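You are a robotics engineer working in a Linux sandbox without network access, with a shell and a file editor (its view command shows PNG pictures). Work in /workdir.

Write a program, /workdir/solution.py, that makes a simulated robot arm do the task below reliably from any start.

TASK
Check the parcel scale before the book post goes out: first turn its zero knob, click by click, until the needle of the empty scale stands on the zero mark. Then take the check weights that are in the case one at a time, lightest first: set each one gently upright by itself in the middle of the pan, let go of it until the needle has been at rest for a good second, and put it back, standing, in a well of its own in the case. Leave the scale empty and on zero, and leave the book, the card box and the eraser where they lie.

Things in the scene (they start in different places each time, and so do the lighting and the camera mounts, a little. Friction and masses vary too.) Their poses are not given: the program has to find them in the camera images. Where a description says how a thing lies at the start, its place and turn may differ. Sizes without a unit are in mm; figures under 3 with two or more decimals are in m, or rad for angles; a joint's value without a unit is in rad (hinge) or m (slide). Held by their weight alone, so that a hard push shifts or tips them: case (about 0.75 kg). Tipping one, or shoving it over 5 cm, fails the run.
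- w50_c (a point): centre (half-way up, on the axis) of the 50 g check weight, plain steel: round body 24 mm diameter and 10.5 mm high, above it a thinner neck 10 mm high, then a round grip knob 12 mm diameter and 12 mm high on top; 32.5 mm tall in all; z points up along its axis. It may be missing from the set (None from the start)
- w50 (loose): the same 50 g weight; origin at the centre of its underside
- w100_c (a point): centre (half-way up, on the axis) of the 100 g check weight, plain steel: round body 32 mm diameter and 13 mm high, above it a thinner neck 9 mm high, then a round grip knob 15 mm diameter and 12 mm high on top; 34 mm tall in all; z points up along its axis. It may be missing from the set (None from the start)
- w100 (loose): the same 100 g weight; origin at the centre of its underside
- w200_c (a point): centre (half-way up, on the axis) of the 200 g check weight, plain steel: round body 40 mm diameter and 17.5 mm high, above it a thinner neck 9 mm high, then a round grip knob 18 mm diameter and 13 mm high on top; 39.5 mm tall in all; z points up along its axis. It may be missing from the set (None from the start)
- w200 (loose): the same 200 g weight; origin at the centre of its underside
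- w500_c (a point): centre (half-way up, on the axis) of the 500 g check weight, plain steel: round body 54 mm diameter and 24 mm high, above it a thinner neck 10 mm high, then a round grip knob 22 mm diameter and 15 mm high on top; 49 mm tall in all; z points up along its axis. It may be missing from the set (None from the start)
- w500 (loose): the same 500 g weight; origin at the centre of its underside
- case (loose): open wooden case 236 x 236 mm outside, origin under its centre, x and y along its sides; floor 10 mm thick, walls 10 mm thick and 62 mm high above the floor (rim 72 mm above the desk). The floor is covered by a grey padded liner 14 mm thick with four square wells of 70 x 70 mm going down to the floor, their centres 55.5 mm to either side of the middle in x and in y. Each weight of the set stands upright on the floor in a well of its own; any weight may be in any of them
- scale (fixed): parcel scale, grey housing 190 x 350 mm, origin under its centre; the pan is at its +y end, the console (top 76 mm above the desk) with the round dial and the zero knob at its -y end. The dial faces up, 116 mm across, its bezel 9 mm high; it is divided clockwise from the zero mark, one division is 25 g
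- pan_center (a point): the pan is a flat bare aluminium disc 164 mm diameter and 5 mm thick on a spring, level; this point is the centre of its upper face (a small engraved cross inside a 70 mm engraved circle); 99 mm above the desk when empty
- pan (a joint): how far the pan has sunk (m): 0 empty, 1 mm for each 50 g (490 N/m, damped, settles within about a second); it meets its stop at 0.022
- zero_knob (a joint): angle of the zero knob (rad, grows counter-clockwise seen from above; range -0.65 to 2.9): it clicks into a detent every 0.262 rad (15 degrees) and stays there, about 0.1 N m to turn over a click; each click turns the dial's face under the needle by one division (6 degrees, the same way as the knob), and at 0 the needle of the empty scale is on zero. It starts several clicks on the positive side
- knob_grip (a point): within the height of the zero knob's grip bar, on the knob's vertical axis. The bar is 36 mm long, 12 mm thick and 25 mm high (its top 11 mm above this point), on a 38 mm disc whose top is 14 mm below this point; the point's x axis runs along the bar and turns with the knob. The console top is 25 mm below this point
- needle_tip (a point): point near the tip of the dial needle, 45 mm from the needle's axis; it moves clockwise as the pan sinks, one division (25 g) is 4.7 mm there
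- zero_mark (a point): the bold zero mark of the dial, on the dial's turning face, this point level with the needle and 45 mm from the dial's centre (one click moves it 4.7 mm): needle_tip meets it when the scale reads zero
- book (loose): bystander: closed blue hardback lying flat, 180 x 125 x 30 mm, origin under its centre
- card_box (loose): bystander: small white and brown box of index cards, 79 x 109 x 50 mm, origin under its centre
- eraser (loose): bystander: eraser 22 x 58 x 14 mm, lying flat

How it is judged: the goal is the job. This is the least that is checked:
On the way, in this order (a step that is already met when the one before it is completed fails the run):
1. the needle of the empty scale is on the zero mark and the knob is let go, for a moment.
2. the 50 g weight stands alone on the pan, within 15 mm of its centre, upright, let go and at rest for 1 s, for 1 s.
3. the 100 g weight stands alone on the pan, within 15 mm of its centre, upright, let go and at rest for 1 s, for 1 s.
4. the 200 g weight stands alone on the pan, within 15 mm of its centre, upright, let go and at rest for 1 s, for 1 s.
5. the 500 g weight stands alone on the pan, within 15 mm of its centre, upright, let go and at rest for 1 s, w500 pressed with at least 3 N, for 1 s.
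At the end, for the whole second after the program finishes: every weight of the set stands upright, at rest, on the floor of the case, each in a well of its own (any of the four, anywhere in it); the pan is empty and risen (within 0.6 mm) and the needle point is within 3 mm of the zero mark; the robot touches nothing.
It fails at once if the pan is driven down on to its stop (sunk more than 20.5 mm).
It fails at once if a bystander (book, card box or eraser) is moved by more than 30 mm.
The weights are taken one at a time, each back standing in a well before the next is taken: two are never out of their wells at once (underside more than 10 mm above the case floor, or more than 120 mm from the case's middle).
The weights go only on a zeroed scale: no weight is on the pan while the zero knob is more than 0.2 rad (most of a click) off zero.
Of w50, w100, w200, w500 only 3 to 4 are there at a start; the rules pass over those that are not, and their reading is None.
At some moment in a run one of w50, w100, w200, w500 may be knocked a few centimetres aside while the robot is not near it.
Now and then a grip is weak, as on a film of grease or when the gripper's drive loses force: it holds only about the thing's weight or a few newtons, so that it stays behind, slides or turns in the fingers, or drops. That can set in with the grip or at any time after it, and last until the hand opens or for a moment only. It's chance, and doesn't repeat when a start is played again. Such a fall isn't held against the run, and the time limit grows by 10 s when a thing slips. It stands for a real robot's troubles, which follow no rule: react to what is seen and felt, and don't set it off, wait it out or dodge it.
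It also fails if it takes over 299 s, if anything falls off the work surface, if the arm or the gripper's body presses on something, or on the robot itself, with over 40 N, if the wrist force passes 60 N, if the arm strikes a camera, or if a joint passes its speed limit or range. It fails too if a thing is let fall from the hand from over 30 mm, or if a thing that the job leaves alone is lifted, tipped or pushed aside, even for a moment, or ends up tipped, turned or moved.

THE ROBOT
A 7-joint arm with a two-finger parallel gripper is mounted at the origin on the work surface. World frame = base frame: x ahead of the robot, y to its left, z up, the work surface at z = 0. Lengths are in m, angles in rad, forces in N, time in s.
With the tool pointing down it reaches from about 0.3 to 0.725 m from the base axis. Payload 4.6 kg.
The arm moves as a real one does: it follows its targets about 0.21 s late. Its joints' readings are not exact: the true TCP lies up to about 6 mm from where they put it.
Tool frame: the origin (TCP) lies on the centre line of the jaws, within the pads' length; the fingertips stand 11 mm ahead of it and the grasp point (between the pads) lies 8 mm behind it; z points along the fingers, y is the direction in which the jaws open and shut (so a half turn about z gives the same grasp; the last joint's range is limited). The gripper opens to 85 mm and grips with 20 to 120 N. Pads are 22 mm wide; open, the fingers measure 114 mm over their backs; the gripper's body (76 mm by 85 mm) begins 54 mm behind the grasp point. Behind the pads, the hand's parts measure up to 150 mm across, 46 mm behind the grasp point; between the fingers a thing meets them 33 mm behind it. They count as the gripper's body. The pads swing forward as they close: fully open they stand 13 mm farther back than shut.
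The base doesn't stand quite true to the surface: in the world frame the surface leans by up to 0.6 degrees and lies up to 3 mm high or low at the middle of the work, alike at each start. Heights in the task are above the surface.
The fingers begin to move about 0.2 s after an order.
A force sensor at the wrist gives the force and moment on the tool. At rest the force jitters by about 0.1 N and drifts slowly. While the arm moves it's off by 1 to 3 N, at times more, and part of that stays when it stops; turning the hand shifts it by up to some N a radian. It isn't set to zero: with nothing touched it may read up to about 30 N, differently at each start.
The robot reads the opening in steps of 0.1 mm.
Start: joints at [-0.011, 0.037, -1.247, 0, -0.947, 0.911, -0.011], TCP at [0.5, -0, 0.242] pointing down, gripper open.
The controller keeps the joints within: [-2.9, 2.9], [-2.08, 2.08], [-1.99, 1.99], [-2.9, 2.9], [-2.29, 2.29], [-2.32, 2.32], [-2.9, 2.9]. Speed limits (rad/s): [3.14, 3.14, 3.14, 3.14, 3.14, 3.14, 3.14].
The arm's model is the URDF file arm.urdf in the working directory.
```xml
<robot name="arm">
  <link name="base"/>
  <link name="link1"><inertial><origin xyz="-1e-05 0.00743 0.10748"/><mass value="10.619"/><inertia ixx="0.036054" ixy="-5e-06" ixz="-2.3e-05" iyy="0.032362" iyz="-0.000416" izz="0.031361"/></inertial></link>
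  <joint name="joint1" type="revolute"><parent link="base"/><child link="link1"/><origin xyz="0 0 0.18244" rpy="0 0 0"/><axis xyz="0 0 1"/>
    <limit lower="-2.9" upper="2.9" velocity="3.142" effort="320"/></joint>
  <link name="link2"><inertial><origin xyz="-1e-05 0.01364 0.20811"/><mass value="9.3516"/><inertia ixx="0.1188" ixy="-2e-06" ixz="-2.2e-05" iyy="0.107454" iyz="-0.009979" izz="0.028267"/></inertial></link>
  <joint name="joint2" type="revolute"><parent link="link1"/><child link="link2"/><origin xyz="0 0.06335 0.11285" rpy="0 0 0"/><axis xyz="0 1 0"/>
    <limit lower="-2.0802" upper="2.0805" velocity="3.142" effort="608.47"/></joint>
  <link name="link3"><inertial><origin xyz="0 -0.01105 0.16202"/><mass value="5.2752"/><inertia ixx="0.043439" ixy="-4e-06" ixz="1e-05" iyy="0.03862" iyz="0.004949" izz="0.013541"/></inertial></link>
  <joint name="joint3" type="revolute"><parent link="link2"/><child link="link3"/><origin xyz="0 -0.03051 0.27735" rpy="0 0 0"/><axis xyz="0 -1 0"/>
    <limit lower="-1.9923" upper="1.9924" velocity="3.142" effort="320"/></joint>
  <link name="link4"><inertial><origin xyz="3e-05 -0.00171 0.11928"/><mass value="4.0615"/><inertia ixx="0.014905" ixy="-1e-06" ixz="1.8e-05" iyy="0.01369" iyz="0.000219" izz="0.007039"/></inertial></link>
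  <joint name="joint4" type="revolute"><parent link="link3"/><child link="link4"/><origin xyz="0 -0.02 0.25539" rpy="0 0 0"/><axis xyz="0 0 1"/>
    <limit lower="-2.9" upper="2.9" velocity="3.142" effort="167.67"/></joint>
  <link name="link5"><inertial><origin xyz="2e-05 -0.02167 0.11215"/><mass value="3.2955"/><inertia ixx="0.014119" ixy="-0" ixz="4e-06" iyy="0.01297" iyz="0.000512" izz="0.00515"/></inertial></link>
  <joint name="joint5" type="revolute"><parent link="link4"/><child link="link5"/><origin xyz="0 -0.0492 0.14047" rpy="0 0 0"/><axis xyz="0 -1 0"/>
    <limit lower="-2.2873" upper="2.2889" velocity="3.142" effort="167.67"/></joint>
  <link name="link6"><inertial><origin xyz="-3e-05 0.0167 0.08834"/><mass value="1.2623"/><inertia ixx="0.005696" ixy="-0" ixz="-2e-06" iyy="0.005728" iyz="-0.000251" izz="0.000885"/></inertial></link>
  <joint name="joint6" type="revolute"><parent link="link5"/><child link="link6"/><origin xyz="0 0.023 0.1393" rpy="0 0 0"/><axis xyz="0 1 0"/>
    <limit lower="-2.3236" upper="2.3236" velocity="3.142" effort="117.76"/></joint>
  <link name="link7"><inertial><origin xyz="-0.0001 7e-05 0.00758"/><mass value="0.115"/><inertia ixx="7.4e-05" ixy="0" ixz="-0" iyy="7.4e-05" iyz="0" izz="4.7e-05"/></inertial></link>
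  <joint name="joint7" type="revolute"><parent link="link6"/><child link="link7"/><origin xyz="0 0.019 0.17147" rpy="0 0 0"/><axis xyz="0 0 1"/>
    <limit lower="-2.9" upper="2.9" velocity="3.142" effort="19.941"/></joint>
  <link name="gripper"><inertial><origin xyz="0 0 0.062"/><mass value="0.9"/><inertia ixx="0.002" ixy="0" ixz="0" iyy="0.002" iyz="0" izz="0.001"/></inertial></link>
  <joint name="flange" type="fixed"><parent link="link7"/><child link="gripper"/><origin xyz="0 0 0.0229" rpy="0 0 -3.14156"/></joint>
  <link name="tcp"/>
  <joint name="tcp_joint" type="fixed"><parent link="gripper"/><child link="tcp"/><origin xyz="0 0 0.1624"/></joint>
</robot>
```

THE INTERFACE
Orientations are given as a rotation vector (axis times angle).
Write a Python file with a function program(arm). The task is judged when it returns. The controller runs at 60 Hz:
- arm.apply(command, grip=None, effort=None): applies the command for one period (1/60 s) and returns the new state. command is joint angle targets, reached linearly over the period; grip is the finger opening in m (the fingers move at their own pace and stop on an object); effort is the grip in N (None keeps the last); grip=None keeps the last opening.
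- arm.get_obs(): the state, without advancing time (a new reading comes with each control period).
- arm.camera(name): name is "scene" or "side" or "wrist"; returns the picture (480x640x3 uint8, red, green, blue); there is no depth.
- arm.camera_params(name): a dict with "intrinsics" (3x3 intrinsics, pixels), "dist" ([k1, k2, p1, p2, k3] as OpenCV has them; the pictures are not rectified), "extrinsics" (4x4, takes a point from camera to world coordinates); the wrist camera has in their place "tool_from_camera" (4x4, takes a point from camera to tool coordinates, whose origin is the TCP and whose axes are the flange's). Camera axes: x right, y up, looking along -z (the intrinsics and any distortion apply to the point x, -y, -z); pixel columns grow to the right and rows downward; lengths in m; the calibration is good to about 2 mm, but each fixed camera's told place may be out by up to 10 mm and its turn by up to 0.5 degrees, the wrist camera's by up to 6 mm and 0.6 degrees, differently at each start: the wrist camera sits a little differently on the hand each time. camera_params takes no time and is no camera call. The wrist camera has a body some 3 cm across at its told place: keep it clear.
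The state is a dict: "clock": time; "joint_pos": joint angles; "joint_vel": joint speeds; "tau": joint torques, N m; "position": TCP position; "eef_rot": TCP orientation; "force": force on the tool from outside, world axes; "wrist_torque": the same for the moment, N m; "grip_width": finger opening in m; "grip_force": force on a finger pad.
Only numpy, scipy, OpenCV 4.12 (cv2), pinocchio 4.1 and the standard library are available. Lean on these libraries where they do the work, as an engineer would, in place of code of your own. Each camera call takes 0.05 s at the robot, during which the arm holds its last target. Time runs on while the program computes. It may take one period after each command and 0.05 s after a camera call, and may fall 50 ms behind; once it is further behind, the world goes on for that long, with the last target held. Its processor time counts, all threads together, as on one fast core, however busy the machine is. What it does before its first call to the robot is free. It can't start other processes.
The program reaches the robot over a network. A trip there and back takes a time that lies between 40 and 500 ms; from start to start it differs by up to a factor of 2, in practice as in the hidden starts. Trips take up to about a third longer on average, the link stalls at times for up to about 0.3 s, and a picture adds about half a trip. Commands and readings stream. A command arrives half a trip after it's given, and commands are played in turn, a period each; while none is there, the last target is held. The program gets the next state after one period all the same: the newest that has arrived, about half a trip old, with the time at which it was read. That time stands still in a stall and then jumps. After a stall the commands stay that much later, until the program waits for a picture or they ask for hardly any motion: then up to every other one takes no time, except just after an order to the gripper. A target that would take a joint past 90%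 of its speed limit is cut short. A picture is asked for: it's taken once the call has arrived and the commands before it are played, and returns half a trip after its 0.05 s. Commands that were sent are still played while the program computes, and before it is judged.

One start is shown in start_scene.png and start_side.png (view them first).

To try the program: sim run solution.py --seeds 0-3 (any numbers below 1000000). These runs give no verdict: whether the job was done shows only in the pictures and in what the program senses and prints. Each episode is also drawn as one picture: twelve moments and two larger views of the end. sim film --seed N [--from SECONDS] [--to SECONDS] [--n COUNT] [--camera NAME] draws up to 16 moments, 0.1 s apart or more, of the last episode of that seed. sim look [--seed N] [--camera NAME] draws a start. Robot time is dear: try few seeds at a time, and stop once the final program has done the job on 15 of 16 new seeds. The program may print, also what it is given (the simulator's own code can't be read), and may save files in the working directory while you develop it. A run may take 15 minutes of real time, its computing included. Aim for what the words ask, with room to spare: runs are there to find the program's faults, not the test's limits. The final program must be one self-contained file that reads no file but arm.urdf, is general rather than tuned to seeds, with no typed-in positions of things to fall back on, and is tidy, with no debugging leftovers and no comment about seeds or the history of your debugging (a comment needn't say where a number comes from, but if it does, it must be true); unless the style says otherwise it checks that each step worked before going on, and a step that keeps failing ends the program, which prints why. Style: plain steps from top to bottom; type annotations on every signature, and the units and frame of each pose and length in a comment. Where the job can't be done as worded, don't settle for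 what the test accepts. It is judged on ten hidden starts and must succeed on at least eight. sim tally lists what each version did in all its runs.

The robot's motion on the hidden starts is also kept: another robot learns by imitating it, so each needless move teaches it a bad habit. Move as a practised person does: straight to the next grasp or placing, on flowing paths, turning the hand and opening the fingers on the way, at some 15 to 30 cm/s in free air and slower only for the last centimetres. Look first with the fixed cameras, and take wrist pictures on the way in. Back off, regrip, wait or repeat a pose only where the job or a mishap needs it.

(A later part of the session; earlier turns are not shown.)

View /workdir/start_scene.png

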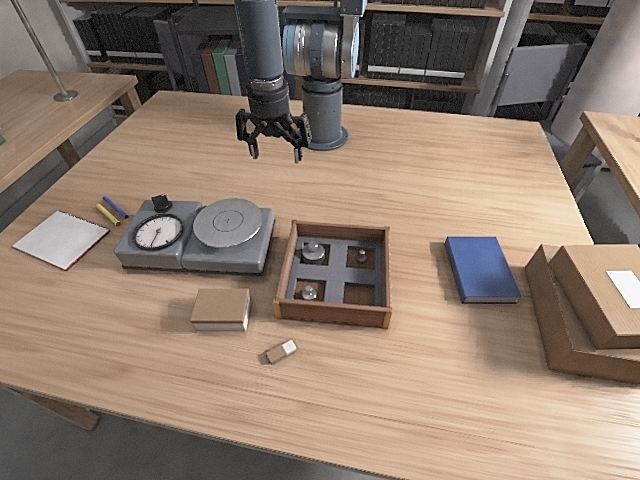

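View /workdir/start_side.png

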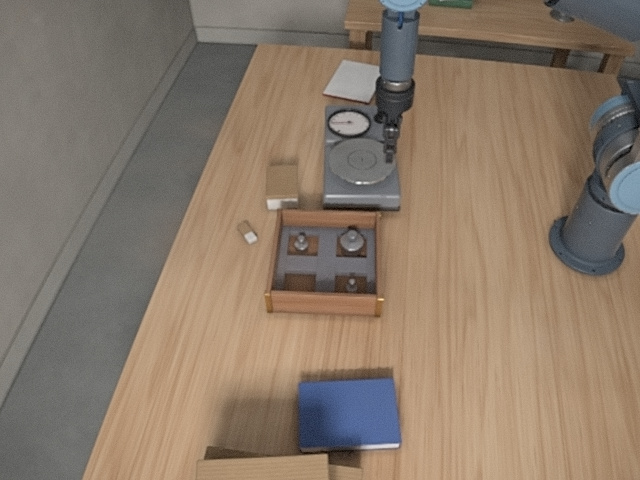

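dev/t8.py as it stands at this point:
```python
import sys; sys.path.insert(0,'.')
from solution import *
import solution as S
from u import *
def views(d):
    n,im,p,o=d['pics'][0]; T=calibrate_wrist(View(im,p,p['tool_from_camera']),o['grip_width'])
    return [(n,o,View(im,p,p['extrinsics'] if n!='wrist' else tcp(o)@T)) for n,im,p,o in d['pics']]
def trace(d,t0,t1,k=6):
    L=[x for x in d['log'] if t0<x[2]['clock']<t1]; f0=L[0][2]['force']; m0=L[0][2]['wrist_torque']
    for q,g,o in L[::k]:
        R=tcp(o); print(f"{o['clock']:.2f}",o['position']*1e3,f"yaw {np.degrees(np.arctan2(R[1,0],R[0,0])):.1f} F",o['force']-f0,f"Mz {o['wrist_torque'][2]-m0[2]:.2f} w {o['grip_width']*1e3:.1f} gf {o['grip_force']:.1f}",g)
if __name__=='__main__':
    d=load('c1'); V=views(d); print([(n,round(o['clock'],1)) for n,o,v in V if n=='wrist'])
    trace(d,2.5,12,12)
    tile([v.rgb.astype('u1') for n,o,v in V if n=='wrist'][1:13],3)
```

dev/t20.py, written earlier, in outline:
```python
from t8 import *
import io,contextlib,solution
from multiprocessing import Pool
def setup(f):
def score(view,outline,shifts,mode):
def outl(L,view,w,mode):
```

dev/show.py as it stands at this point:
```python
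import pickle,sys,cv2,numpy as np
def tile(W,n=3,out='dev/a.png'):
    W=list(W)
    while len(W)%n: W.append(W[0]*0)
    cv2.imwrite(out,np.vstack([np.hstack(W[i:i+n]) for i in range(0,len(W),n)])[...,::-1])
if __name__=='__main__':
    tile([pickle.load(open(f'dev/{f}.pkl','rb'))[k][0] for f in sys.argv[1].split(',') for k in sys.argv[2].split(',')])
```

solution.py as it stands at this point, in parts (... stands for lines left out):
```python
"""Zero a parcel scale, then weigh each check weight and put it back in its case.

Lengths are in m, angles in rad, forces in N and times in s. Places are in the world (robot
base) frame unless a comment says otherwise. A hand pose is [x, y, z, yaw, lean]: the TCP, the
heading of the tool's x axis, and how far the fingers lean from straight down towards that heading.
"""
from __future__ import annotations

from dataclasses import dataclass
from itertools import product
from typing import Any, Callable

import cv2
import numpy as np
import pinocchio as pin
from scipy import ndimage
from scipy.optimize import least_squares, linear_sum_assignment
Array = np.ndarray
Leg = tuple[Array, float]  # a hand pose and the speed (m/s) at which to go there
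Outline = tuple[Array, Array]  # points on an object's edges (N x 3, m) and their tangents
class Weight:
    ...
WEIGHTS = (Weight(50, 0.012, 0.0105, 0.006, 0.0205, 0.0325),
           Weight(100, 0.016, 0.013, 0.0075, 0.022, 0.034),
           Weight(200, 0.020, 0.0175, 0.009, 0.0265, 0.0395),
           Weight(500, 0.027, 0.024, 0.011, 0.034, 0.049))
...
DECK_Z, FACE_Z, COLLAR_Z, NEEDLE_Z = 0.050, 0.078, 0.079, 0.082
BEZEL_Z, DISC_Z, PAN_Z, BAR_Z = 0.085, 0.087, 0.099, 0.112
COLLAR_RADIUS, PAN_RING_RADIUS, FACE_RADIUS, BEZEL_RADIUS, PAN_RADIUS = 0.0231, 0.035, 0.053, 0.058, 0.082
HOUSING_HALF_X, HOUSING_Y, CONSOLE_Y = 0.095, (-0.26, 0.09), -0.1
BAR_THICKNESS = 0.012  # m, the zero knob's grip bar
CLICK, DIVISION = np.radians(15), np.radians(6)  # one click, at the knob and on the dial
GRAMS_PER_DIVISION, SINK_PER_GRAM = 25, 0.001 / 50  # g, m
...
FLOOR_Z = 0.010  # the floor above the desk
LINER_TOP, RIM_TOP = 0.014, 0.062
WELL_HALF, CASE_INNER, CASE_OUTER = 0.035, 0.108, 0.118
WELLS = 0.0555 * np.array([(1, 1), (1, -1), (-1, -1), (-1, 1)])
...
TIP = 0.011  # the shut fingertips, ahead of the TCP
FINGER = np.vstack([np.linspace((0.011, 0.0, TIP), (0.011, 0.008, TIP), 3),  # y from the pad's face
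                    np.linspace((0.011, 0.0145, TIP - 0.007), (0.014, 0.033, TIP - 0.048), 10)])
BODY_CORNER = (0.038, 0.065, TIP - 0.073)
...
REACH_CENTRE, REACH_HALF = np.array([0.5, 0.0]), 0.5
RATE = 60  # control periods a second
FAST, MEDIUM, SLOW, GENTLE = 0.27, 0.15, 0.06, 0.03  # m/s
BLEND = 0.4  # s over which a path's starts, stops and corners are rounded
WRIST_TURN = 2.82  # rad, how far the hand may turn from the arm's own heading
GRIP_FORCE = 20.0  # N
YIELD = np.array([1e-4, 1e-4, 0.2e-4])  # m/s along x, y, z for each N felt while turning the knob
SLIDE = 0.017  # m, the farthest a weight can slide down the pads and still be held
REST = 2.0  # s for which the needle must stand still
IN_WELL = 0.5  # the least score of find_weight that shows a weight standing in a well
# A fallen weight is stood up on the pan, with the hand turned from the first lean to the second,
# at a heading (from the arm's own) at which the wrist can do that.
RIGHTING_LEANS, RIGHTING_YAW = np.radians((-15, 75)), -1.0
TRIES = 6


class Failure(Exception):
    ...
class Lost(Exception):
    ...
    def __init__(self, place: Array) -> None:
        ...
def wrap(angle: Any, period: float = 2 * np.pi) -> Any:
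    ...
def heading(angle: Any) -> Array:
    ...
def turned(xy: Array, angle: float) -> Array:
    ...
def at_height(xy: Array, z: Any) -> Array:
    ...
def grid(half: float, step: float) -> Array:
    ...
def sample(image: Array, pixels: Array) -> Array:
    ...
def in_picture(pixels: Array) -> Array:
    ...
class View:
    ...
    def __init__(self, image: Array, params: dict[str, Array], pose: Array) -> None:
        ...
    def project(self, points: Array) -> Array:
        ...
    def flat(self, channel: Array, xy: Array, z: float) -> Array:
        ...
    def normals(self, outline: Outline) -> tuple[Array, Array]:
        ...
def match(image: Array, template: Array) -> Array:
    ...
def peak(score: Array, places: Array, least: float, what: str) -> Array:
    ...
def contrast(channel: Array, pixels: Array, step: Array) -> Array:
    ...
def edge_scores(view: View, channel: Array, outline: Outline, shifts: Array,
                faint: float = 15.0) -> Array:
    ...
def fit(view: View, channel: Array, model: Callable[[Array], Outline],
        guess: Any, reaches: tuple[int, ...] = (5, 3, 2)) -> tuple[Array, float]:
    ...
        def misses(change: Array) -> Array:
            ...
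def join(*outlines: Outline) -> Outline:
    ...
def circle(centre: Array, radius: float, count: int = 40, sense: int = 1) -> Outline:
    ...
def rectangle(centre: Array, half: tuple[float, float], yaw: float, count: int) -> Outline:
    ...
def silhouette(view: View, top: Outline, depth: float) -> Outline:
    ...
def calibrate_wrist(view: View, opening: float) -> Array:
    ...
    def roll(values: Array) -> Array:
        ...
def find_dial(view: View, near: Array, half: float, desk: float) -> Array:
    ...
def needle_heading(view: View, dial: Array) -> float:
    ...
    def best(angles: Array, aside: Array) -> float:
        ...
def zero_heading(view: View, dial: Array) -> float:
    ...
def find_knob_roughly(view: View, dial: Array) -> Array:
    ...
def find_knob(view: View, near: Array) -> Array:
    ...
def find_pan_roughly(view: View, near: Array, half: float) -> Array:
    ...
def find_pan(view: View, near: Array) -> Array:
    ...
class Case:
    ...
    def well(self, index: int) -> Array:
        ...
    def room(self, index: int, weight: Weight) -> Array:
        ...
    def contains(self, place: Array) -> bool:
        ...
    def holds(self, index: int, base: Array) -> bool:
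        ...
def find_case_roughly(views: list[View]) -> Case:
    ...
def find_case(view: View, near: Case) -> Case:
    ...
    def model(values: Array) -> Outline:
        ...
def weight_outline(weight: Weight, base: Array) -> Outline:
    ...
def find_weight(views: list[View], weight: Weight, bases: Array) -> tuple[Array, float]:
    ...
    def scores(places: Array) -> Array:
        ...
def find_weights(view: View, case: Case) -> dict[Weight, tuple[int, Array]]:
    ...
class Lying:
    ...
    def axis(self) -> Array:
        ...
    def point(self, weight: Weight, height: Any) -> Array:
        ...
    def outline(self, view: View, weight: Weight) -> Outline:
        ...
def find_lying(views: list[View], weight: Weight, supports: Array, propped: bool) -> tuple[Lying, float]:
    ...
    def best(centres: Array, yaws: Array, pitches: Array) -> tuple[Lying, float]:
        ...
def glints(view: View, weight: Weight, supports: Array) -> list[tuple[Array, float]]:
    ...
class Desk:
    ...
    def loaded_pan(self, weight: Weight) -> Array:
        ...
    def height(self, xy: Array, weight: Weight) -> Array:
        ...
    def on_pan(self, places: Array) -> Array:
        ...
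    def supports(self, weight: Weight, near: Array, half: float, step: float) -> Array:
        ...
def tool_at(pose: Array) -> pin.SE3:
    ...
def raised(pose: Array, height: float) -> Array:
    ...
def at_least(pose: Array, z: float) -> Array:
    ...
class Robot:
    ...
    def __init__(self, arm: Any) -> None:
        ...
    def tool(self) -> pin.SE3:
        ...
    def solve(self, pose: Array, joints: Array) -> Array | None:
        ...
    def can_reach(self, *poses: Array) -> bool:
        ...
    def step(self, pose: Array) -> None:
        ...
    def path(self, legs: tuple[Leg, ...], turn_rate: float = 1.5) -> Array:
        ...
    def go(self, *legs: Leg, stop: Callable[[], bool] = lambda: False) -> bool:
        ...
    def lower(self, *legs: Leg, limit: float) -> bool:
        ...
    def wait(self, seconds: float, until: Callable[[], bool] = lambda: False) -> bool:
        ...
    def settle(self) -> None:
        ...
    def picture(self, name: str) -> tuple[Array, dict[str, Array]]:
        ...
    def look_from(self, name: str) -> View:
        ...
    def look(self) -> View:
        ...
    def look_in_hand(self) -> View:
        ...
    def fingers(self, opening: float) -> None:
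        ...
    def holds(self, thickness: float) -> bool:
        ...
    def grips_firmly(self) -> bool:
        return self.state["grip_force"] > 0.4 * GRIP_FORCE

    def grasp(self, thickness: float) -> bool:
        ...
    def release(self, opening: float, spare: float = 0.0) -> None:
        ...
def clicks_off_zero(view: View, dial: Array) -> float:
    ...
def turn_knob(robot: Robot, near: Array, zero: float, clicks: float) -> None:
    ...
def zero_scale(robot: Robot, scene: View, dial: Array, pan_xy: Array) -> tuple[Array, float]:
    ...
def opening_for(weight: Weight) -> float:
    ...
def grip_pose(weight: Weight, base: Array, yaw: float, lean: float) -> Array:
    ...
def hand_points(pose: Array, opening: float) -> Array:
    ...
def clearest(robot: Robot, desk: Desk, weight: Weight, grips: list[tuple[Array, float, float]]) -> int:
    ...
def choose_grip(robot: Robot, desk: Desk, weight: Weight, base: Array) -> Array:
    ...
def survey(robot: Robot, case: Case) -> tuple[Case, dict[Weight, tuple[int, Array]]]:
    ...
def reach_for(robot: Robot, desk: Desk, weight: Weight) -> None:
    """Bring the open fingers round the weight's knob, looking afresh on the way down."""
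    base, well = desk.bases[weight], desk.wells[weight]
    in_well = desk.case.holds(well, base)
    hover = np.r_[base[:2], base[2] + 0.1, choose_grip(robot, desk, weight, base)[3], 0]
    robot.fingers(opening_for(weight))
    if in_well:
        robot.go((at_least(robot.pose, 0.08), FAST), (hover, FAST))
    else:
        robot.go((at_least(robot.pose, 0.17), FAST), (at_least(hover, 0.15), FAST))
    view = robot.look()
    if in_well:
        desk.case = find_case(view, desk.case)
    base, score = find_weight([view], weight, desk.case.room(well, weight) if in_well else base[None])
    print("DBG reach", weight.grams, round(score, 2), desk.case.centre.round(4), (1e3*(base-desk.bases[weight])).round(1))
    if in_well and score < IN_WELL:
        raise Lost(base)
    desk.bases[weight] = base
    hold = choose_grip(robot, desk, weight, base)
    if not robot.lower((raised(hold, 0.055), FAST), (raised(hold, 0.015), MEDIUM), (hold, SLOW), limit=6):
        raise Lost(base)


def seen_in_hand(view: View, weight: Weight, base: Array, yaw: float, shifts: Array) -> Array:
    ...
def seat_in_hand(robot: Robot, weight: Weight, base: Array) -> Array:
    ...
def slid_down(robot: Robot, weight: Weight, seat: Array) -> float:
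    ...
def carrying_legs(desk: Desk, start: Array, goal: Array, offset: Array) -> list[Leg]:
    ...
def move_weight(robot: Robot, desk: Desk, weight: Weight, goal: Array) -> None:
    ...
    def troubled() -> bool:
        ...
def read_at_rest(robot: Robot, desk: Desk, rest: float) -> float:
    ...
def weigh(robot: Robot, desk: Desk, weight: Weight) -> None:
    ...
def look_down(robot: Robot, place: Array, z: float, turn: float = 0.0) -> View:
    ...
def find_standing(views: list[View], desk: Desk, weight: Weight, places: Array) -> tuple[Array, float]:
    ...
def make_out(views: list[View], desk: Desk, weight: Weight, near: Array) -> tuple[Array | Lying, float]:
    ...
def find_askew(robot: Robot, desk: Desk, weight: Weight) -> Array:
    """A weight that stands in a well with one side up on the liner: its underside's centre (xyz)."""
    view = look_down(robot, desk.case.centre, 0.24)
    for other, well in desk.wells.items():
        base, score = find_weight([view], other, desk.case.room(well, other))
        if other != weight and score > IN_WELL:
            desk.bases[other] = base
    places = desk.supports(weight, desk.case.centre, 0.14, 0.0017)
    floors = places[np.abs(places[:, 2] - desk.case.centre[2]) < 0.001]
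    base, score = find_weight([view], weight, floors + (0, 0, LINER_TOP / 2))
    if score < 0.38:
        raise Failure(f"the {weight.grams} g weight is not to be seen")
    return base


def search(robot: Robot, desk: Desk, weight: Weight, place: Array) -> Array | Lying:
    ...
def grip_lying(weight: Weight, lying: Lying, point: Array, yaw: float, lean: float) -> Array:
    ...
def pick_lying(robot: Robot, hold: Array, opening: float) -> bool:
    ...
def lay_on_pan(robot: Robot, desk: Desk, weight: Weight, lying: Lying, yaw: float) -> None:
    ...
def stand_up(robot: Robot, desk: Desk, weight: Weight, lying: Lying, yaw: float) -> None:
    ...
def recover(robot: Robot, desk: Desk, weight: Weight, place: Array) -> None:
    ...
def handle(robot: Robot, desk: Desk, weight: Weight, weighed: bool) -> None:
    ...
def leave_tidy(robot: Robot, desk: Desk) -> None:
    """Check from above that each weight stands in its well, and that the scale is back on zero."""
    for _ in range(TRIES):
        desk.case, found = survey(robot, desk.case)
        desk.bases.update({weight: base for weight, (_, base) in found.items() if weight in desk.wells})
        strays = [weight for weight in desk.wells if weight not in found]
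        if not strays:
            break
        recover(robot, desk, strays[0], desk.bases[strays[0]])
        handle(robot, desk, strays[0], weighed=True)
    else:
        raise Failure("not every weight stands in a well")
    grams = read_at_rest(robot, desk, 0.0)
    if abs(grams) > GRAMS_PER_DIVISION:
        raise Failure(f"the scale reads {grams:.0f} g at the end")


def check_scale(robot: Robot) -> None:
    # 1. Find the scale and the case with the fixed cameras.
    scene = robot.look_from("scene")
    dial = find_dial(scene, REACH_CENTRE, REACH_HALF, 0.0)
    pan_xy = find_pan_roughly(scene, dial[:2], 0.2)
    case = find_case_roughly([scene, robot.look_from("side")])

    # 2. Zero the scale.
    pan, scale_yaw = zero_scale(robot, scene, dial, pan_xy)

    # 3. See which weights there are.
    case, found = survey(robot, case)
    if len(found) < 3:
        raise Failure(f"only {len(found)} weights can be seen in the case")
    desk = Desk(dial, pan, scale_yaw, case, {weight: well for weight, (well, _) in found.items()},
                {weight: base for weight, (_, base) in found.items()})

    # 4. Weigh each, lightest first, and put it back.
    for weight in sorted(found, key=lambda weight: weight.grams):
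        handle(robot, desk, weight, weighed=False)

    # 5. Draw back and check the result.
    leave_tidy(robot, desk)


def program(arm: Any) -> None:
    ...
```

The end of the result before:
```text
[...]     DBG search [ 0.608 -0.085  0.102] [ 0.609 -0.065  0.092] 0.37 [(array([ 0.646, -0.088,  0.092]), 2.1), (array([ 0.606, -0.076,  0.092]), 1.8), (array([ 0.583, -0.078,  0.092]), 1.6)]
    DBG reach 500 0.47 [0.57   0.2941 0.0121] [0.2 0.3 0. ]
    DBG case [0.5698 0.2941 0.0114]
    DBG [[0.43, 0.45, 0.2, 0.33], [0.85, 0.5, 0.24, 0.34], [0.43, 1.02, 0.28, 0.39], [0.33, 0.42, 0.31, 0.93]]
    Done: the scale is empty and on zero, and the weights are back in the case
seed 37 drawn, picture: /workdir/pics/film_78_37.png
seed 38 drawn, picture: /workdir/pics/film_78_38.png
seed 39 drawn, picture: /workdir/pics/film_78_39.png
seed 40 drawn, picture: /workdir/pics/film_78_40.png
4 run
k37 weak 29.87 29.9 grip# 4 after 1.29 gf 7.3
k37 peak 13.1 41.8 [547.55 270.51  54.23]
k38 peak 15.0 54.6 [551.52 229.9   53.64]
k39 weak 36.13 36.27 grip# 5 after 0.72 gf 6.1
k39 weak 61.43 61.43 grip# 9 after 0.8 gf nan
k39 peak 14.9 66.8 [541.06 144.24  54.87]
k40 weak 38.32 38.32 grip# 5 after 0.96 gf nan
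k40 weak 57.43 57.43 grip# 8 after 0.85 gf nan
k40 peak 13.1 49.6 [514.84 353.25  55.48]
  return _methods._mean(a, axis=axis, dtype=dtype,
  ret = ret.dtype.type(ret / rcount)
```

```bash
cd /workdir && cat > dev/t22.py <<'EOF'
from t8 import *
trace(load('k40'),37.2,39.2,5); print(); trace(load('k40'),56.4,58,5); print(); trace(load('k39'),35.2,37,5);print(); trace(load('k38'),53,56,6); print(); trace(load('k38'),65,68,6)
EOF
python3 dev/t22.py; cat dev/t16.py
```

View /workdir/pics/film_78_40.png

```text
37.21 [608.12 -84.85 134.28] yaw -48.0 F [0. 0. 0.] Mz 0.00 w 36.5 gf 0.0 0.0
37.28 [608.12 -84.85 134.29] yaw -48.0 F [0.05 0.04 0.24] Mz -0.01 w 25.3 gf 0.0 0.0
37.38 [608.12 -84.86 134.28] yaw -48.0 F [ 0.02 -0.07  0.27] Mz -0.01 w 16.7 gf 22.1 0.0
37.73 [608.12 -84.85 134.27] yaw -48.0 F [-0.02 -0.09  0.21] Mz -0.01 w 16.7 gf 22.1 0.0
37.82 [608.11 -84.85 134.28] yaw -48.0 F [-0.21 -0.15  0.24] Mz -0.00 w 16.7 gf 22.1 0.0
37.91 [608.12 -84.86 134.28] yaw -48.0 F [-0.08 -0.06  0.47] Mz -0.00 w 16.7 gf 22.1 0.0
37.99 [608.12 -84.86 134.28] yaw -48.0 F [-0.06 -0.03  0.45] Mz -0.01 w 16.7 gf 22.1 0.0
38.08 [607.13 -84.9  134.76] yaw -48.0 F [-0.1  -0.26 -1.02] Mz -0.01 w 16.7 gf 22.1 0.0
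38.16 [606.65 -83.33 138.73] yaw -48.0 F [ 0.24 -0.92 -1.77] Mz -0.02 w 16.7 gf 21.5 0.0
38.23 [607.58 -78.36 144.96] yaw -48.0 F [-0.68 -1.13 -1.94] Mz -0.02 w 16.5 gf 19.5 0.0
38.32 [608.77 -68.06 151.61] yaw -48.0 F [-0.44 -0.55 -0.15] Mz -0.02 w 13.4 gf 0.0 0.0
38.40 [610.11 -52.46 156.51] yaw -48.0 F [ 0.34 -0.76 -0.36] Mz -0.01 w 0.8 gf 0.0 0.085
38.49 [611.35 -32.03 159.29] yaw -48.0 F [-0.37  0.25  0.3 ] Mz 0.02 w 0.0 gf 0.0 0.085
38.58 [611.94 -18.29 160.35] yaw -47.9 F [-0.04  1.08 -0.05] Mz 0.02 w 0.0 gf 0.0 0.085
38.66 [611.6  -12.38 161.43] yaw -47.9 F [ 0.28  0.77 -0.24] Mz 0.01 w 8.3 gf 0.0 0.085
38.74 [610.83 -11.76 164.65] yaw -47.9 F [0.33 0.55 0.1 ] Mz 0.00 w 20.8 gf 0.0 0.085
38.83 [609.7  -14.55 171.01] yaw -47.9 F [-0.48  1.03 -1.03] Mz 0.01 w 33.3 gf 0.0 0.085
38.91 [608.4  -19.94 180.35] yaw -48.0 F [ 0.43  0.05 -0.37] Mz 0.01 w 45.8 gf 0.0 0.085
38.99 [607.06 -27.02 191.65] yaw -48.1 F [ 0.62 -0.65 -0.12] Mz 0.00 w 58.0 gf 0.0 0.085
39.07 [605.78 -34.19 202.73] yaw -48.2 F [-0.04  0.55  0.71] Mz -0.00 w 68.8 gf 0.0 0.085
39.16 [604.42 -42.85 216.21] yaw -48.2 F [ 0.84 -0.7   0.26] Mz -0.01 w 81.1 gf 0.0 0.085

56.41 [608.09 -84.79 135.77] yaw -48.0 F [0. 0. 0.] Mz 0.00 w 45.3 gf 0.0 0.0
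56.49 [608.09 -84.79 135.77] yaw -48.0 F [-0.   -0.02 -0.08] Mz -0.00 w 33.0 gf 0.0 0.0
56.58 [608.1  -84.8  135.77] yaw -48.0 F [-0.74 -1.6  -2.26] Mz 0.00 w 20.8 gf 23.4 0.0
56.80 [608.1  -84.79 135.75] yaw -48.0 F [-0.32 -0.04  0.04] Mz 0.01 w 20.8 gf 23.0 0.0
56.88 [608.1  -84.81 135.76] yaw -48.0 F [-0.22  0.01  0.1 ] Mz 0.01 w 20.8 gf 23.0 0.0
56.97 [608.1  -84.8  135.76] yaw -48.0 F [-0.21  0.03  0.14] Mz 0.01 w 20.8 gf 23.0 0.0
57.05 [608.1  -84.8  135.75] yaw -48.0 F [-0.28  0.09  0.19] Mz 0.02 w 20.8 gf 23.0 0.0
57.13 [607.72 -84.74 135.93] yaw -48.0 F [ 0.79 -0.52 -0.95] Mz -0.00 w 20.8 gf 23.0 0.0
57.22 [606.97 -84.59 138.97] yaw -48.0 F [ 0.63 -0.98 -4.32] Mz -0.01 w 20.8 gf 22.8 0.0
57.30 [606.62 -82.49 145.9 ] yaw -48.1 F [ 0.31 -1.54 -4.07] Mz 0.01 w 20.8 gf 21.4 0.0
57.38 [606.04 -76.3  153.58] yaw -48.1 F [ 0.21 -1.87 -3.67] Mz -0.00 w 20.4 gf 19.7 0.0
57.47 [605.13 -62.12 162.01] yaw -48.1 F [ 0.93 -1.15  0.46] Mz 0.01 w 11.8 gf 0.0 0.085
57.54 [601.4  -46.13 165.61] yaw -48.0 F [ 0.37 -0.96 -0.05] Mz 0.00 w 0.7 gf 0.0 0.085
57.63 [597.23 -26.62 167.65] yaw -48.0 F [0.92 0.67 0.55] Mz 0.00 w 0.0 gf 0.0 0.085
57.72 [594.76 -16.2  168.51] yaw -47.9 F [-0.49  0.44  0.35] Mz -0.00 w 1.4 gf 0.0 0.085
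57.80 [593.68 -12.76 170.28] yaw -47.9 F [ 0.09  0.51 -0.42] Mz -0.00 w 13.3 gf 0.0 0.085
57.88 [592.09 -14.61 175.47] yaw -48.0 F [ 0.19  0.4  -0.71] Mz -0.00 w 25.8 gf 0.0 0.085
57.96 [593.04 -20.61 185.25] yaw -48.0 F [-0.06 -0.02 -0.32] Mz -0.00 w 37.0 gf 0.0 0.085

35.21 [543.2  -82.69 130.67] yaw 48.0 F [0. 0. 0.] Mz 0.00 w 41.6 gf 0.0 0.0
35.29 [543.2  -82.68 130.67] yaw 48.0 F [-0.15 -0.03 -0.06] Mz -0.01 w 29.7 gf 0.0 0.0
35.37 [543.19 -82.69 130.66] yaw 48.0 F [-0.18 -0.09 -0.08] Mz -0.00 w 18.5 gf 0.0 0.0
35.45 [543.2  -82.68 130.66] yaw 48.0 F [-0.06  0.01  0.08] Mz -0.00 w 13.6 gf 21.5 0.0
35.69 [543.2  -82.68 130.67] yaw 48.0 F [-0.05  0.08  0.07] Mz -0.00 w 14.1 gf 11.8 0.0
35.78 [543.2  -82.69 130.67] yaw 48.0 F [0.02 0.1  0.04] Mz -0.01 w 14.2 gf 11.0 0.0
35.86 [543.2  -82.69 130.67] yaw 48.0 F [0.05 0.2  0.11] Mz -0.01 w 14.2 gf 10.9 0.0
35.95 [543.2  -82.68 130.67] yaw 48.0 F [-0.09  0.15  0.01] Mz 0.00 w 14.2 gf 10.9 0.0
36.04 [541.95 -82.46 131.63] yaw 48.0 F [-0.12 -0.49 -1.32] Mz 0.01 w 14.2 gf 10.7 0.0
36.12 [541.8  -80.92 135.56] yaw 48.0 F [-0.11 -1.03 -1.67] Mz 0.00 w 14.2 gf 10.2 0.0
36.20 [542.41 -74.86 142.03] yaw 47.9 F [-0.39 -1.26 -0.34] Mz 0.00 w 14.2 gf 5.1 0.0
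36.28 [542.75 -62.54 147.85] yaw 47.9 F [-1.13 -0.39  0.31] Mz 0.00 w 6.9 gf 0.0 0.085
36.37 [543.73 -45.43 152.19] yaw 48.0 F [-0.39 -0.9   0.17] Mz 0.01 w 0.0 gf 0.0 0.085
36.45 [543.46 -26.04 154.25] yaw 48.0 F [ 0.21  0.36 -0.04] Mz 0.00 w 0.0 gf 0.0 0.085
36.53 [542.66 -11.99 155.14] yaw 48.1 F [0.03 1.36 0.03] Mz 0.00 w 0.0 gf 0.0 0.085
36.60 [541.85  -6.18 155.96] yaw 48.1 F [-0.21  0.85 -0.15] Mz 0.01 w 5.9 gf 0.0 0.085
36.69 [539.44  -4.74 159.15] yaw 48.0 F [-0.95  0.87 -1.26] Mz 0.00 w 19.6 gf 0.0 0.085
36.78 [538.88 -10.26 168.78] yaw 48.1 F [-0.05  1.31  0.04] Mz 0.00 w 33.3 gf 0.0 0.085
36.87 [538.58 -20.42 181.71] yaw 48.0 F [ 0.51  0.23 -0.43] Mz 0.00 w 45.8 gf 0.0 0.085
36.95 [537.87 -33.3  196.48] yaw 48.0 F [ 0.71  0.71 -0.35] Mz 0.01 w 58.0 gf 0.0 0.085

53.02 [553.29 229.78 108.61] yaw 45.0 F [0. 0. 0.] Mz 0.00 w 38.0 gf 0.0 0.038
53.11 [552.76 229.56 107.09] yaw 45.0 F [-0.17  0.21  0.53] Mz -0.00 w 38.0 gf 0.0 0.038
53.21 [552.8  229.58 102.76] yaw 45.0 F [ 0.26 -0.58  0.69] Mz 0.02 w 38.0 gf 0.0 0.038
53.32 [552.19 229.58  92.12] yaw 45.0 F [ 0.18 -0.48 -0.33] Mz 0.00 w 38.0 gf 0.0 0.038
53.42 [551.61 229.57  80.27] yaw 45.0 F [-0.04 -0.23 -0.42] Mz 0.01 w 38.0 gf 0.0 0.038
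53.52 [551.33 229.63  70.08] yaw 45.0 F [-0.67 -0.11 -0.25] Mz -0.00 w 38.0 gf 0.0 0.038
53.61 [551.31 229.71  63.08] yaw 45.0 F [-0.27 -0.11 -0.74] Mz 0.01 w 38.0 gf 0.0 0.0
53.71 [551.33 229.78  57.92] yaw 45.0 F [-0.08  0.17 -0.69] Mz 0.01 w 38.0 gf 0.0 0.0
53.82 [551.39 229.84  55.05] yaw 45.0 F [-0.19  0.12  0.09] Mz 0.00 w 38.0 gf 0.0 0.0
53.92 [551.48 229.89  54.02] yaw 45.0 F [-0.27 -0.09 -0.08] Mz 0.01 w 35.6 gf 0.0 0.0
54.02 [551.48 229.92  53.62] yaw 45.0 F [-1.25 -0.18 12.83] Mz 0.02 w 21.1 gf 16.3 0.0
54.37 [551.53 229.9   53.64] yaw 45.0 F [-1.96 -0.69 13.98] Mz 0.01 w 21.0 gf 21.0 0.0
54.47 [551.52 229.9   53.64] yaw 45.0 F [-2.   -0.84 14.15] Mz 0.00 w 21.0 gf 21.0 0.0
54.57 [551.52 229.9   53.64] yaw 45.0 F [-1.91 -0.68 14.02] Mz 0.01 w 21.0 gf 21.0 0.0
54.66 [551.49 229.89  53.77] yaw 45.0 F [ 0.73  0.41 -1.23] Mz 0.01 w 21.0 gf 19.8 0.0
54.77 [549.51 229.08  57.09] yaw 45.0 F [-0.25 -0.63 -6.25] Mz 0.01 w 21.0 gf 19.8 0.0
54.86 [549.91 229.25  67.9 ] yaw 45.0 F [-0.19  0.14 -6.02] Mz 0.01 w 21.0 gf 19.8 0.0
54.97 [550.61 229.51  88.86] yaw 45.0 F [ 0.18 -0.62 -5.55] Mz 0.02 w 21.0 gf 19.8 0.0
55.07 [551.19 227.43 112.01] yaw 45.0 F [ 0.09  1.09 -4.97] Mz 0.02 w 21.0 gf 19.8 0.0
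55.16 [552.08 219.99 132.47] yaw 45.1 F [-0.64  1.4  -2.88] Mz 0.01 w 21.0 gf 19.8 0.0
55.26 [553.42 204.51 149.71] yaw 45.1 F [-1.63  1.2  -5.43] Mz -0.00 w 21.0 gf 19.8 0.0
55.37 [556.26 181.31 160.97] yaw 45.1 F [ 0.93  0.47 -4.52] Mz 0.00 w 21.0 gf 19.8 0.0
55.47 [556.85 156.05 164.82] yaw 45.0 F [ 0.77  0.2  -4.01] Mz 0.01 w 21.0 gf 19.8 0.0
55.57 [558.31 129.79 166.27] yaw 45.0 F [-0.41 -0.3  -5.72] Mz 0.01 w 21.0 gf 19.8 0.0
55.67 [559.85 103.07 166.84] yaw 45.0 F [-0.46 -0.06 -4.74] Mz -0.00 w 21.0 gf 19.8 0.0
55.77 [561.42  76.18 167.06] yaw 45.0 F [ 0.34 -0.4  -4.26] Mz 0.02 w 21.0 gf 19.8 0.0
55.87 [563.    49.23 167.13] yaw 45.0 F [ 0.48 -0.66 -4.24] Mz 0.01 w 21.0 gf 19.8 0.0
55.97 [564.49  22.27 167.15] yaw 45.0 F [ 0.36  0.41 -4.36] Mz 0.01 w 21.0 gf 19.8 0.0

65.02 [551.   228.03  54.45] yaw 45.0 F [0. 0. 0.] Mz 0.00 w 38.0 gf 0.0 0.038
65.08 [551.01 228.02  54.44] yaw 45.0 F [ 0.03 -0.09 -0.11] Mz 0.00 w 38.0 gf 0.0 0.038
65.08 [551.01 228.02  54.44] yaw 45.0 F [ 0.03 -0.09 -0.11] Mz 0.00 w 38.0 gf 0.0 0.038
65.08 [551.01 228.02  54.44] yaw 45.0 F [ 0.03 -0.09 -0.11] Mz 0.00 w 38.0 gf 0.0 0.038
65.42 [550.74 227.92  54.53] yaw 45.0 F [-0.08  0.14 -0.42] Mz -0.00 w 38.0 gf 0.0 0.038
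65.52 [550.08 227.65  55.29] yaw 45.0 F [-0.26  0.14 -0.79] Mz -0.01 w 38.0 gf 0.0 0.038
65.62 [549.34 227.35  61.18] yaw 45.0 F [-0.21  0.53 -1.7 ] Mz -0.01 w 38.0 gf 0.0 0.038
65.72 [548.8  226.92  76.21] yaw 45.0 F [ 0.54  0.39 -0.98] Mz 0.01 w 38.0 gf 0.0 0.038
65.82 [546.15 224.14  97.25] yaw 45.0 F [ 0.88 -0.03 -0.49] Mz 0.01 w 38.0 gf 0.0 0.038
65.92 [541.21 219.1  120.96] yaw 44.9 F [-0.21 -0.28 -0.11] Mz 0.00 w 38.0 gf 0.0 0.038
66.02 [535.01 212.87 145.66] yaw 44.9 F [-0.31 -0.6  -0.15] Mz 0.00 w 38.0 gf 0.0 0.038
66.11 [528.85 206.71 168.61] yaw 44.8 F [ 0.07 -0.48 -0.67] Mz -0.01 w 38.0 gf 0.0 0.038
66.22 [521.31 199.21 195.84] yaw 44.8 F [-0.62 -0.81 -0.19] Mz -0.01 w 38.0 gf 0.0 0.038
66.32 [514.31 192.26 220.9 ] yaw 44.7 F [-0.24 -0.47  0.44] Mz 0.01 w 38.0 gf 0.0 0.038
66.41 [508.45 186.38 242.26] yaw 44.7 F [-1.02 -0.73  0.69] Mz 0.01 w 38.0 gf 0.0 0.038
66.52 [503.33 181.23 260.78] yaw 44.6 F [-0.6  -0.25  0.61] Mz 0.00 w 38.0 gf 0.0 0.038
66.62 [500.62 178.6  269.26] yaw 44.6 F [ 0.15 -0.48  0.83] Mz 0.01 w 38.0 gf 0.0 0.038
66.72 [499.23 177.28 272.45] yaw 44.6 F [ 0.49 -0.2  -0.08] Mz 0.01 w 38.0 gf 0.0 0.038
66.82 [498.7  176.71 273.7 ] yaw 44.6 F [ 0.41 -0.17 -0.43] Mz 0.01 w 38.0 gf 0.0 0.038
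67.25 [498.55 176.28 274.9 ] yaw 44.6 F [ 0.27 -0.55 -0.26] Mz 0.01 w 38.0 gf 0.0 0.038
67.35 [498.56 176.27 274.94] yaw 44.6 F [ 0.08 -0.46 -0.34] Mz 0.01 w 38.0 gf 0.0 0.038
from t10 import *
for f in sys.argv[1:]:
    d=load(f); e=np.array(events(d)); L=d['log']
    t=np.array([o['clock'] for q,g,o in L]); gf=np.array([o['grip_force'] for q,g,o in L]); on=t[1:][(gf[1:]>10)&(gf[:-1]<=10)]
    if len(e):
        for grp in np.split(e,np.where(np.diff(e)>0.4)[0]+1): print(f,'weak',grp[0],grp[-1],'grip#',(on<grp[0]).sum(),'after',round(grp[0]-on[on<grp[0]][-1],2),'gf',np.median(gf[(t>=grp[0])&(t<=grp[-1])]).round(1))
    F=np.array([o['force'] for q,g,o in L]); m=t>on[0]+5; dF=np.linalg.norm(F-ndimage.median_filter(F,(121,1)),axis=1)*m; i=dF.argmax(); print(f,'peak',round(dF[i],1),round(t[i],1),L[i][2]['position']*1e3)
```

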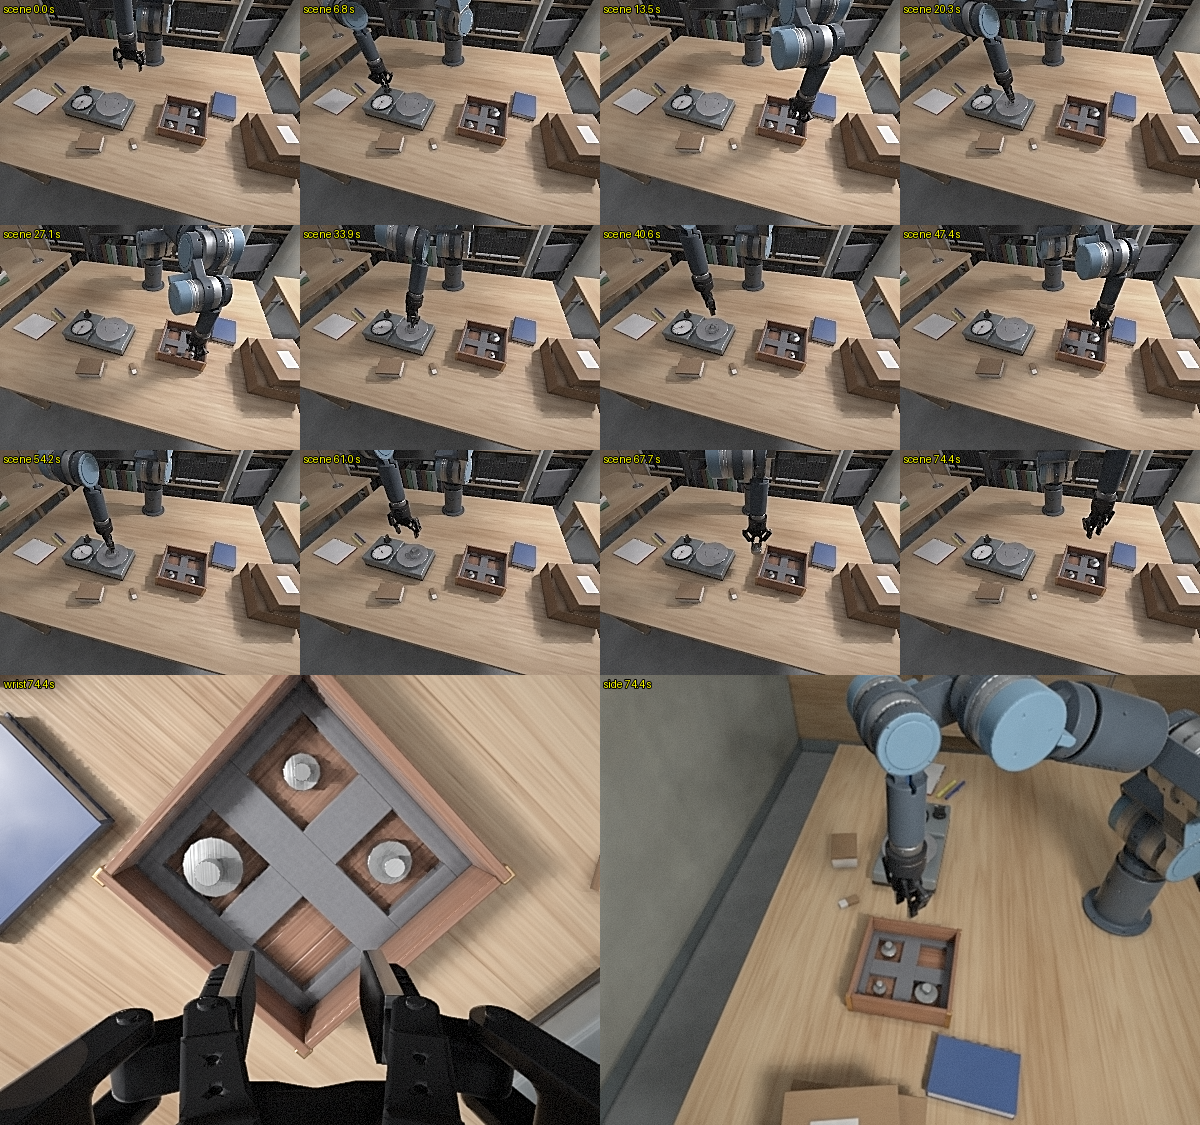

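```bash
cd /workdir && cat > dev/t23.py <<'EOF'
from t8 import *
A=[]
for f in ['k37','k38','k39','k40']+[f'g{i}' for i in range(17,25)]:
    L=pickle.load(open(f'dev/{f}.pkl','rb'))['log']
    gf=np.array([o['grip_force'] for q,g,o in L]); w=np.array([o['grip_width'] for q,g,o in L]); g=np.array([g==0 for q,g,o in L])
    lab,n=ndimage.label(g&(gf>0.5)); out=[]
    for i in range(1,n+1):
        x=gf[lab==i][6:]
        if len(x)>10: out.append(round(x.min(),1))
    print(f,out)
EOF
python3 dev/t23.py | sed 's/np.float64//g'
```

```text
k37 [(25.6), (21.3), (21.1), (7.3), (21.4), (19.9), (22.6)]
k38 [(24.8), (20.8), (21.1), (20.4), (21.4), (20.1), (21.9), (19.8), (22.5)]
k39 [(25.0), (20.9), (21.1), (20.3), (3.9), (21.4), (20.2), (21.9), (19.5), (19.8), (22.5)]
k40 [(25.9), (20.3), (21.4), (20.1), (19.2), (21.4), (19.8), (19.5), (21.7)]
g17 [(23.2), (21.0), (21.1), (20.5), (21.4), (20.2), (21.9), (19.8), (22.6)]
g18 [(24.7), (20.7), (21.1), (20.5), (21.4), (20.3), (21.9), (19.9), (22.5)]
g19 [(25.0), (20.9), (21.1), (20.3), (21.4), (19.7), (22.7)]
g20 [(26.2), (21.0), (21.2), (20.3), (21.4), (20.2), (4.3), (4.8), (21.5), (20.0), (22.7)]
g21 [(23.3), (21.3), (21.1), (20.4), (21.4), (20.0), (21.9), (19.8), (22.5)]
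g22 [(24.4), (20.9), (21.1), (20.5), (21.4), (20.1), (22.0), (19.7), (22.5)]
g23 [(24.5), (21.4), (21.1), (13.5), (21.4), (20.1), (0.8)]
g24 [(21.7), (20.7), (21.2), (20.0), (22.0), (19.8), (22.6)]
```

```bash
cd /workdir && cat > dev/t24.py <<'EOF'
from t20 import *
f0=solution.fit
def ff(*a,**k):
    r=f0(*a,**k); ff.last=r[1]; return r
solution.fit=ff
ims=[]
for f in ['k37','k38','k39','k40']:
    desk,_=setup(f); out=[]
    for n,o,v in views(load(f)):
        if n=='wrist' and 0.1<o['position'][2]<0.12 and o['position'][1]>0.05 and o['grip_force']==0:
            find_case(v,desk.case); out.append(round(float(ff.last),2)); ims.append(v.rgb.astype('u1')[::2,::2])
    print(f,out)
tile(ims,5)
EOF
python3 dev/t24.py
```

View /workdir/dev/a.png

```text
k37 [0.72, 0.53, 0.62]
k38 [0.72, 0.67, 0.54, 0.5]
k39 [0.83, 0.49, 0.64, 0.71, 0.65]
k40 [0.61, 0.39, 0.69]
```

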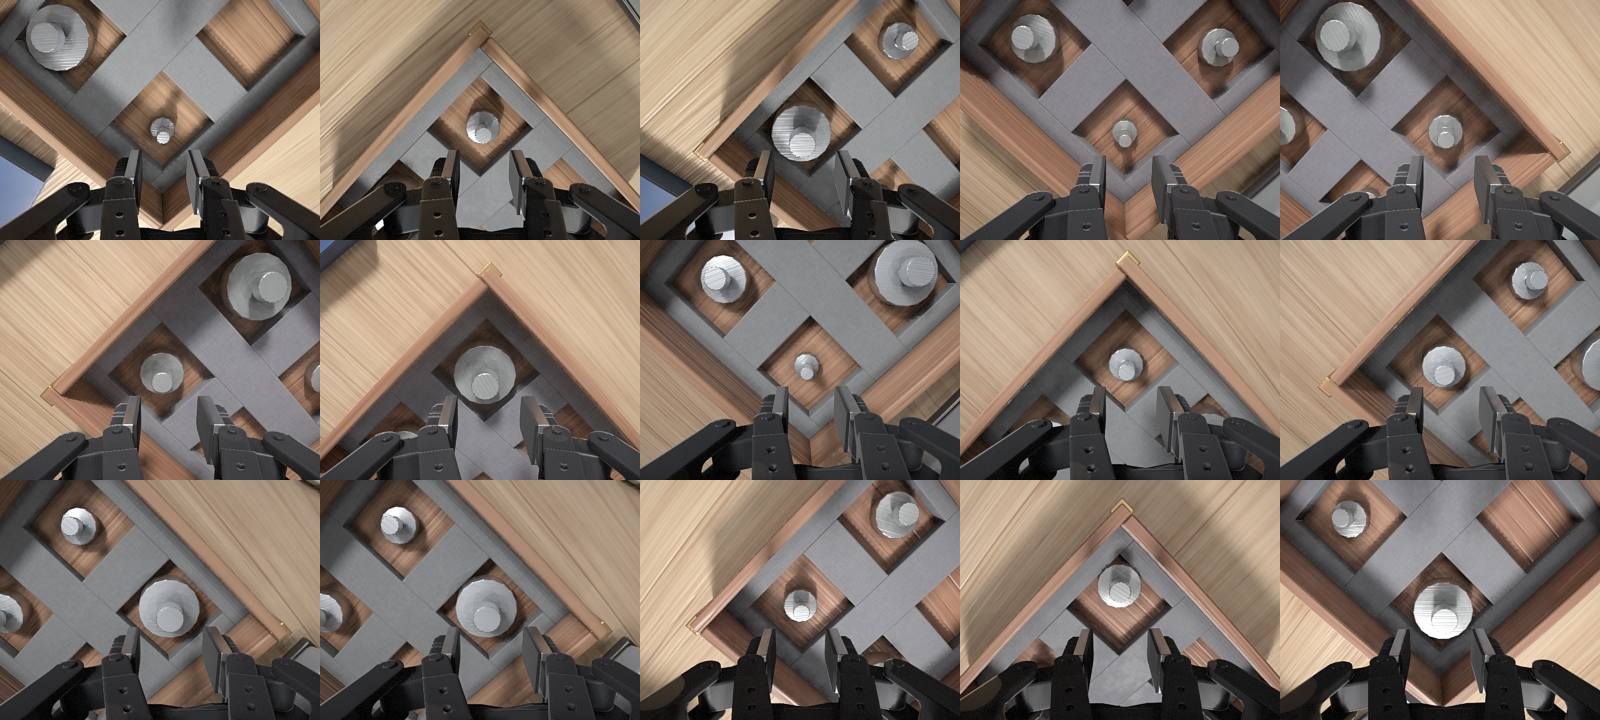

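```bash
cd /workdir && cat > dev/p4.py <<'EOF'
import re
s=open('solution.py').read()
def rep(a,b):
    global s
    assert s.count(a)==1,(s.count(a),a)
    s=s.replace(a,b)
s=re.sub(r'^ *print\("DBG.*\n','',s,flags=re.M)
rep("from dataclasses import dataclass\n","from contextlib import suppress\nfrom dataclasses import dataclass\n")
rep("""        desk.case = find_case(view, desk.case)
    base""","""        with suppress(Failure):  # too little of the case may be in sight; it then stays as surveyed
            desk.case = find_case(view, desk.case)
    base""")
rep("IN_WELL = 0.5 ","IN_WELL = 0.55 ")
rep("if other != weight and score > IN_WELL:","if other != weight and score > 0.5:")
rep("> 0.4 * GRIP_FORCE","> 0.7 * GRIP_FORCE")
rep("""        desk.bases.update({weight: base for weight, (_, base) in found.items() if weight in desk.wells})
""","""        if found.keys() - desk.wells.keys():
            raise Failure("the case holds a weight that was overlooked")
        desk.bases.update({weight: base for weight, (_, base) in found.items()})
""")
rep('''frame unless a comment says otherwise. A hand pose is [x, y, z, yaw, lean]: the TCP, the
heading of the tool's x axis, and how far the fingers lean from straight down towards that heading.
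''','''frame unless a comment says otherwise; a heading or yaw is counted from the world's x axis,
counter-clockwise as seen from above. A hand pose is [x, y, z, yaw, lean]: the TCP, the heading of
the tool's x axis, and how far the fingers lean from straight down towards that heading.
''')
rep('''def check_scale(robot: Robot) -> None:
''','''def check_scale(robot: Robot) -> None:
    """The whole job; a step that fails for good raises Failure."""
''')
open('solution.py','w').write(s)
EOF
python3 dev/p4.py; grep -n "print" solution.py; awk 'length>110{print FILENAME": "FNR": "length}' solution.py; python3 - <<'EOF'
import ast,re
s=open('/workdir/solution.py').read(); t=ast.parse(s)
for n in ast.walk(t):
    if isinstance(n,ast.FunctionDef):
        if n.returns is None or any(a.annotation is None and a.arg!='self' for a in n.args.args+n.args.kwonlyargs+([n.args.vararg] if n.args.vararg else [])): print('annot',n.name)
        if len(re.findall(r'\b'+n.name+r'\b',s))<2: print('unused',n.name)
for c in set(re.findall(r'\b[A-Z][A-Z_]{2,}\b',s)):
    if len(re.findall(r'\b'+c+r'\b',s))<2: print('once',c)
EOF
head -12 solution.py; wc -l solution.py
```

```text
738:        print(f"Turning the zero knob by {clicks:.1f} clicks")
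882:            print(f"The grip on the {weight.grams} g weight is weak: setting it back")
921:    print(f"The {weight.grams} g weight reads about {grams:.0f} g")
1068:    print(f"The {weight.grams} g weight has gone astray: searching for it")
1075:        print(f"The {weight.grams} g weight lies on its side")
1151:        print("Done: the scale is empty and on zero, and the weights are back in the case")
1153:        print(f"Stopped: {failure}")
solution.py: 286: 113
solution.py: 999: 113
solution.py: 1036: 116
solution.py: 1056: 115
unused program
once BORDER_REPLICATE
once TM_CCOEFF_NORMED
once LOCAL
once MORPH_BLACKHAT
once INTER_LINEAR
"""Zero a parcel scale, then weigh each check weight and put it back in its case.

Lengths are in m, angles in rad, forces in N and times in s. Places are in the world (robot
base) frame unless a comment says otherwise; a heading or yaw is counted from the world's x axis,
counter-clockwise as seen from above. A hand pose is [x, y, z, yaw, lean]: the TCP, the heading of
the tool's x axis, and how far the fingers lean from straight down towards that heading.
"""
from __future__ import annotations

from contextlib import suppress
from dataclasses import dataclass
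from itertools import product
1153 solution.py
```

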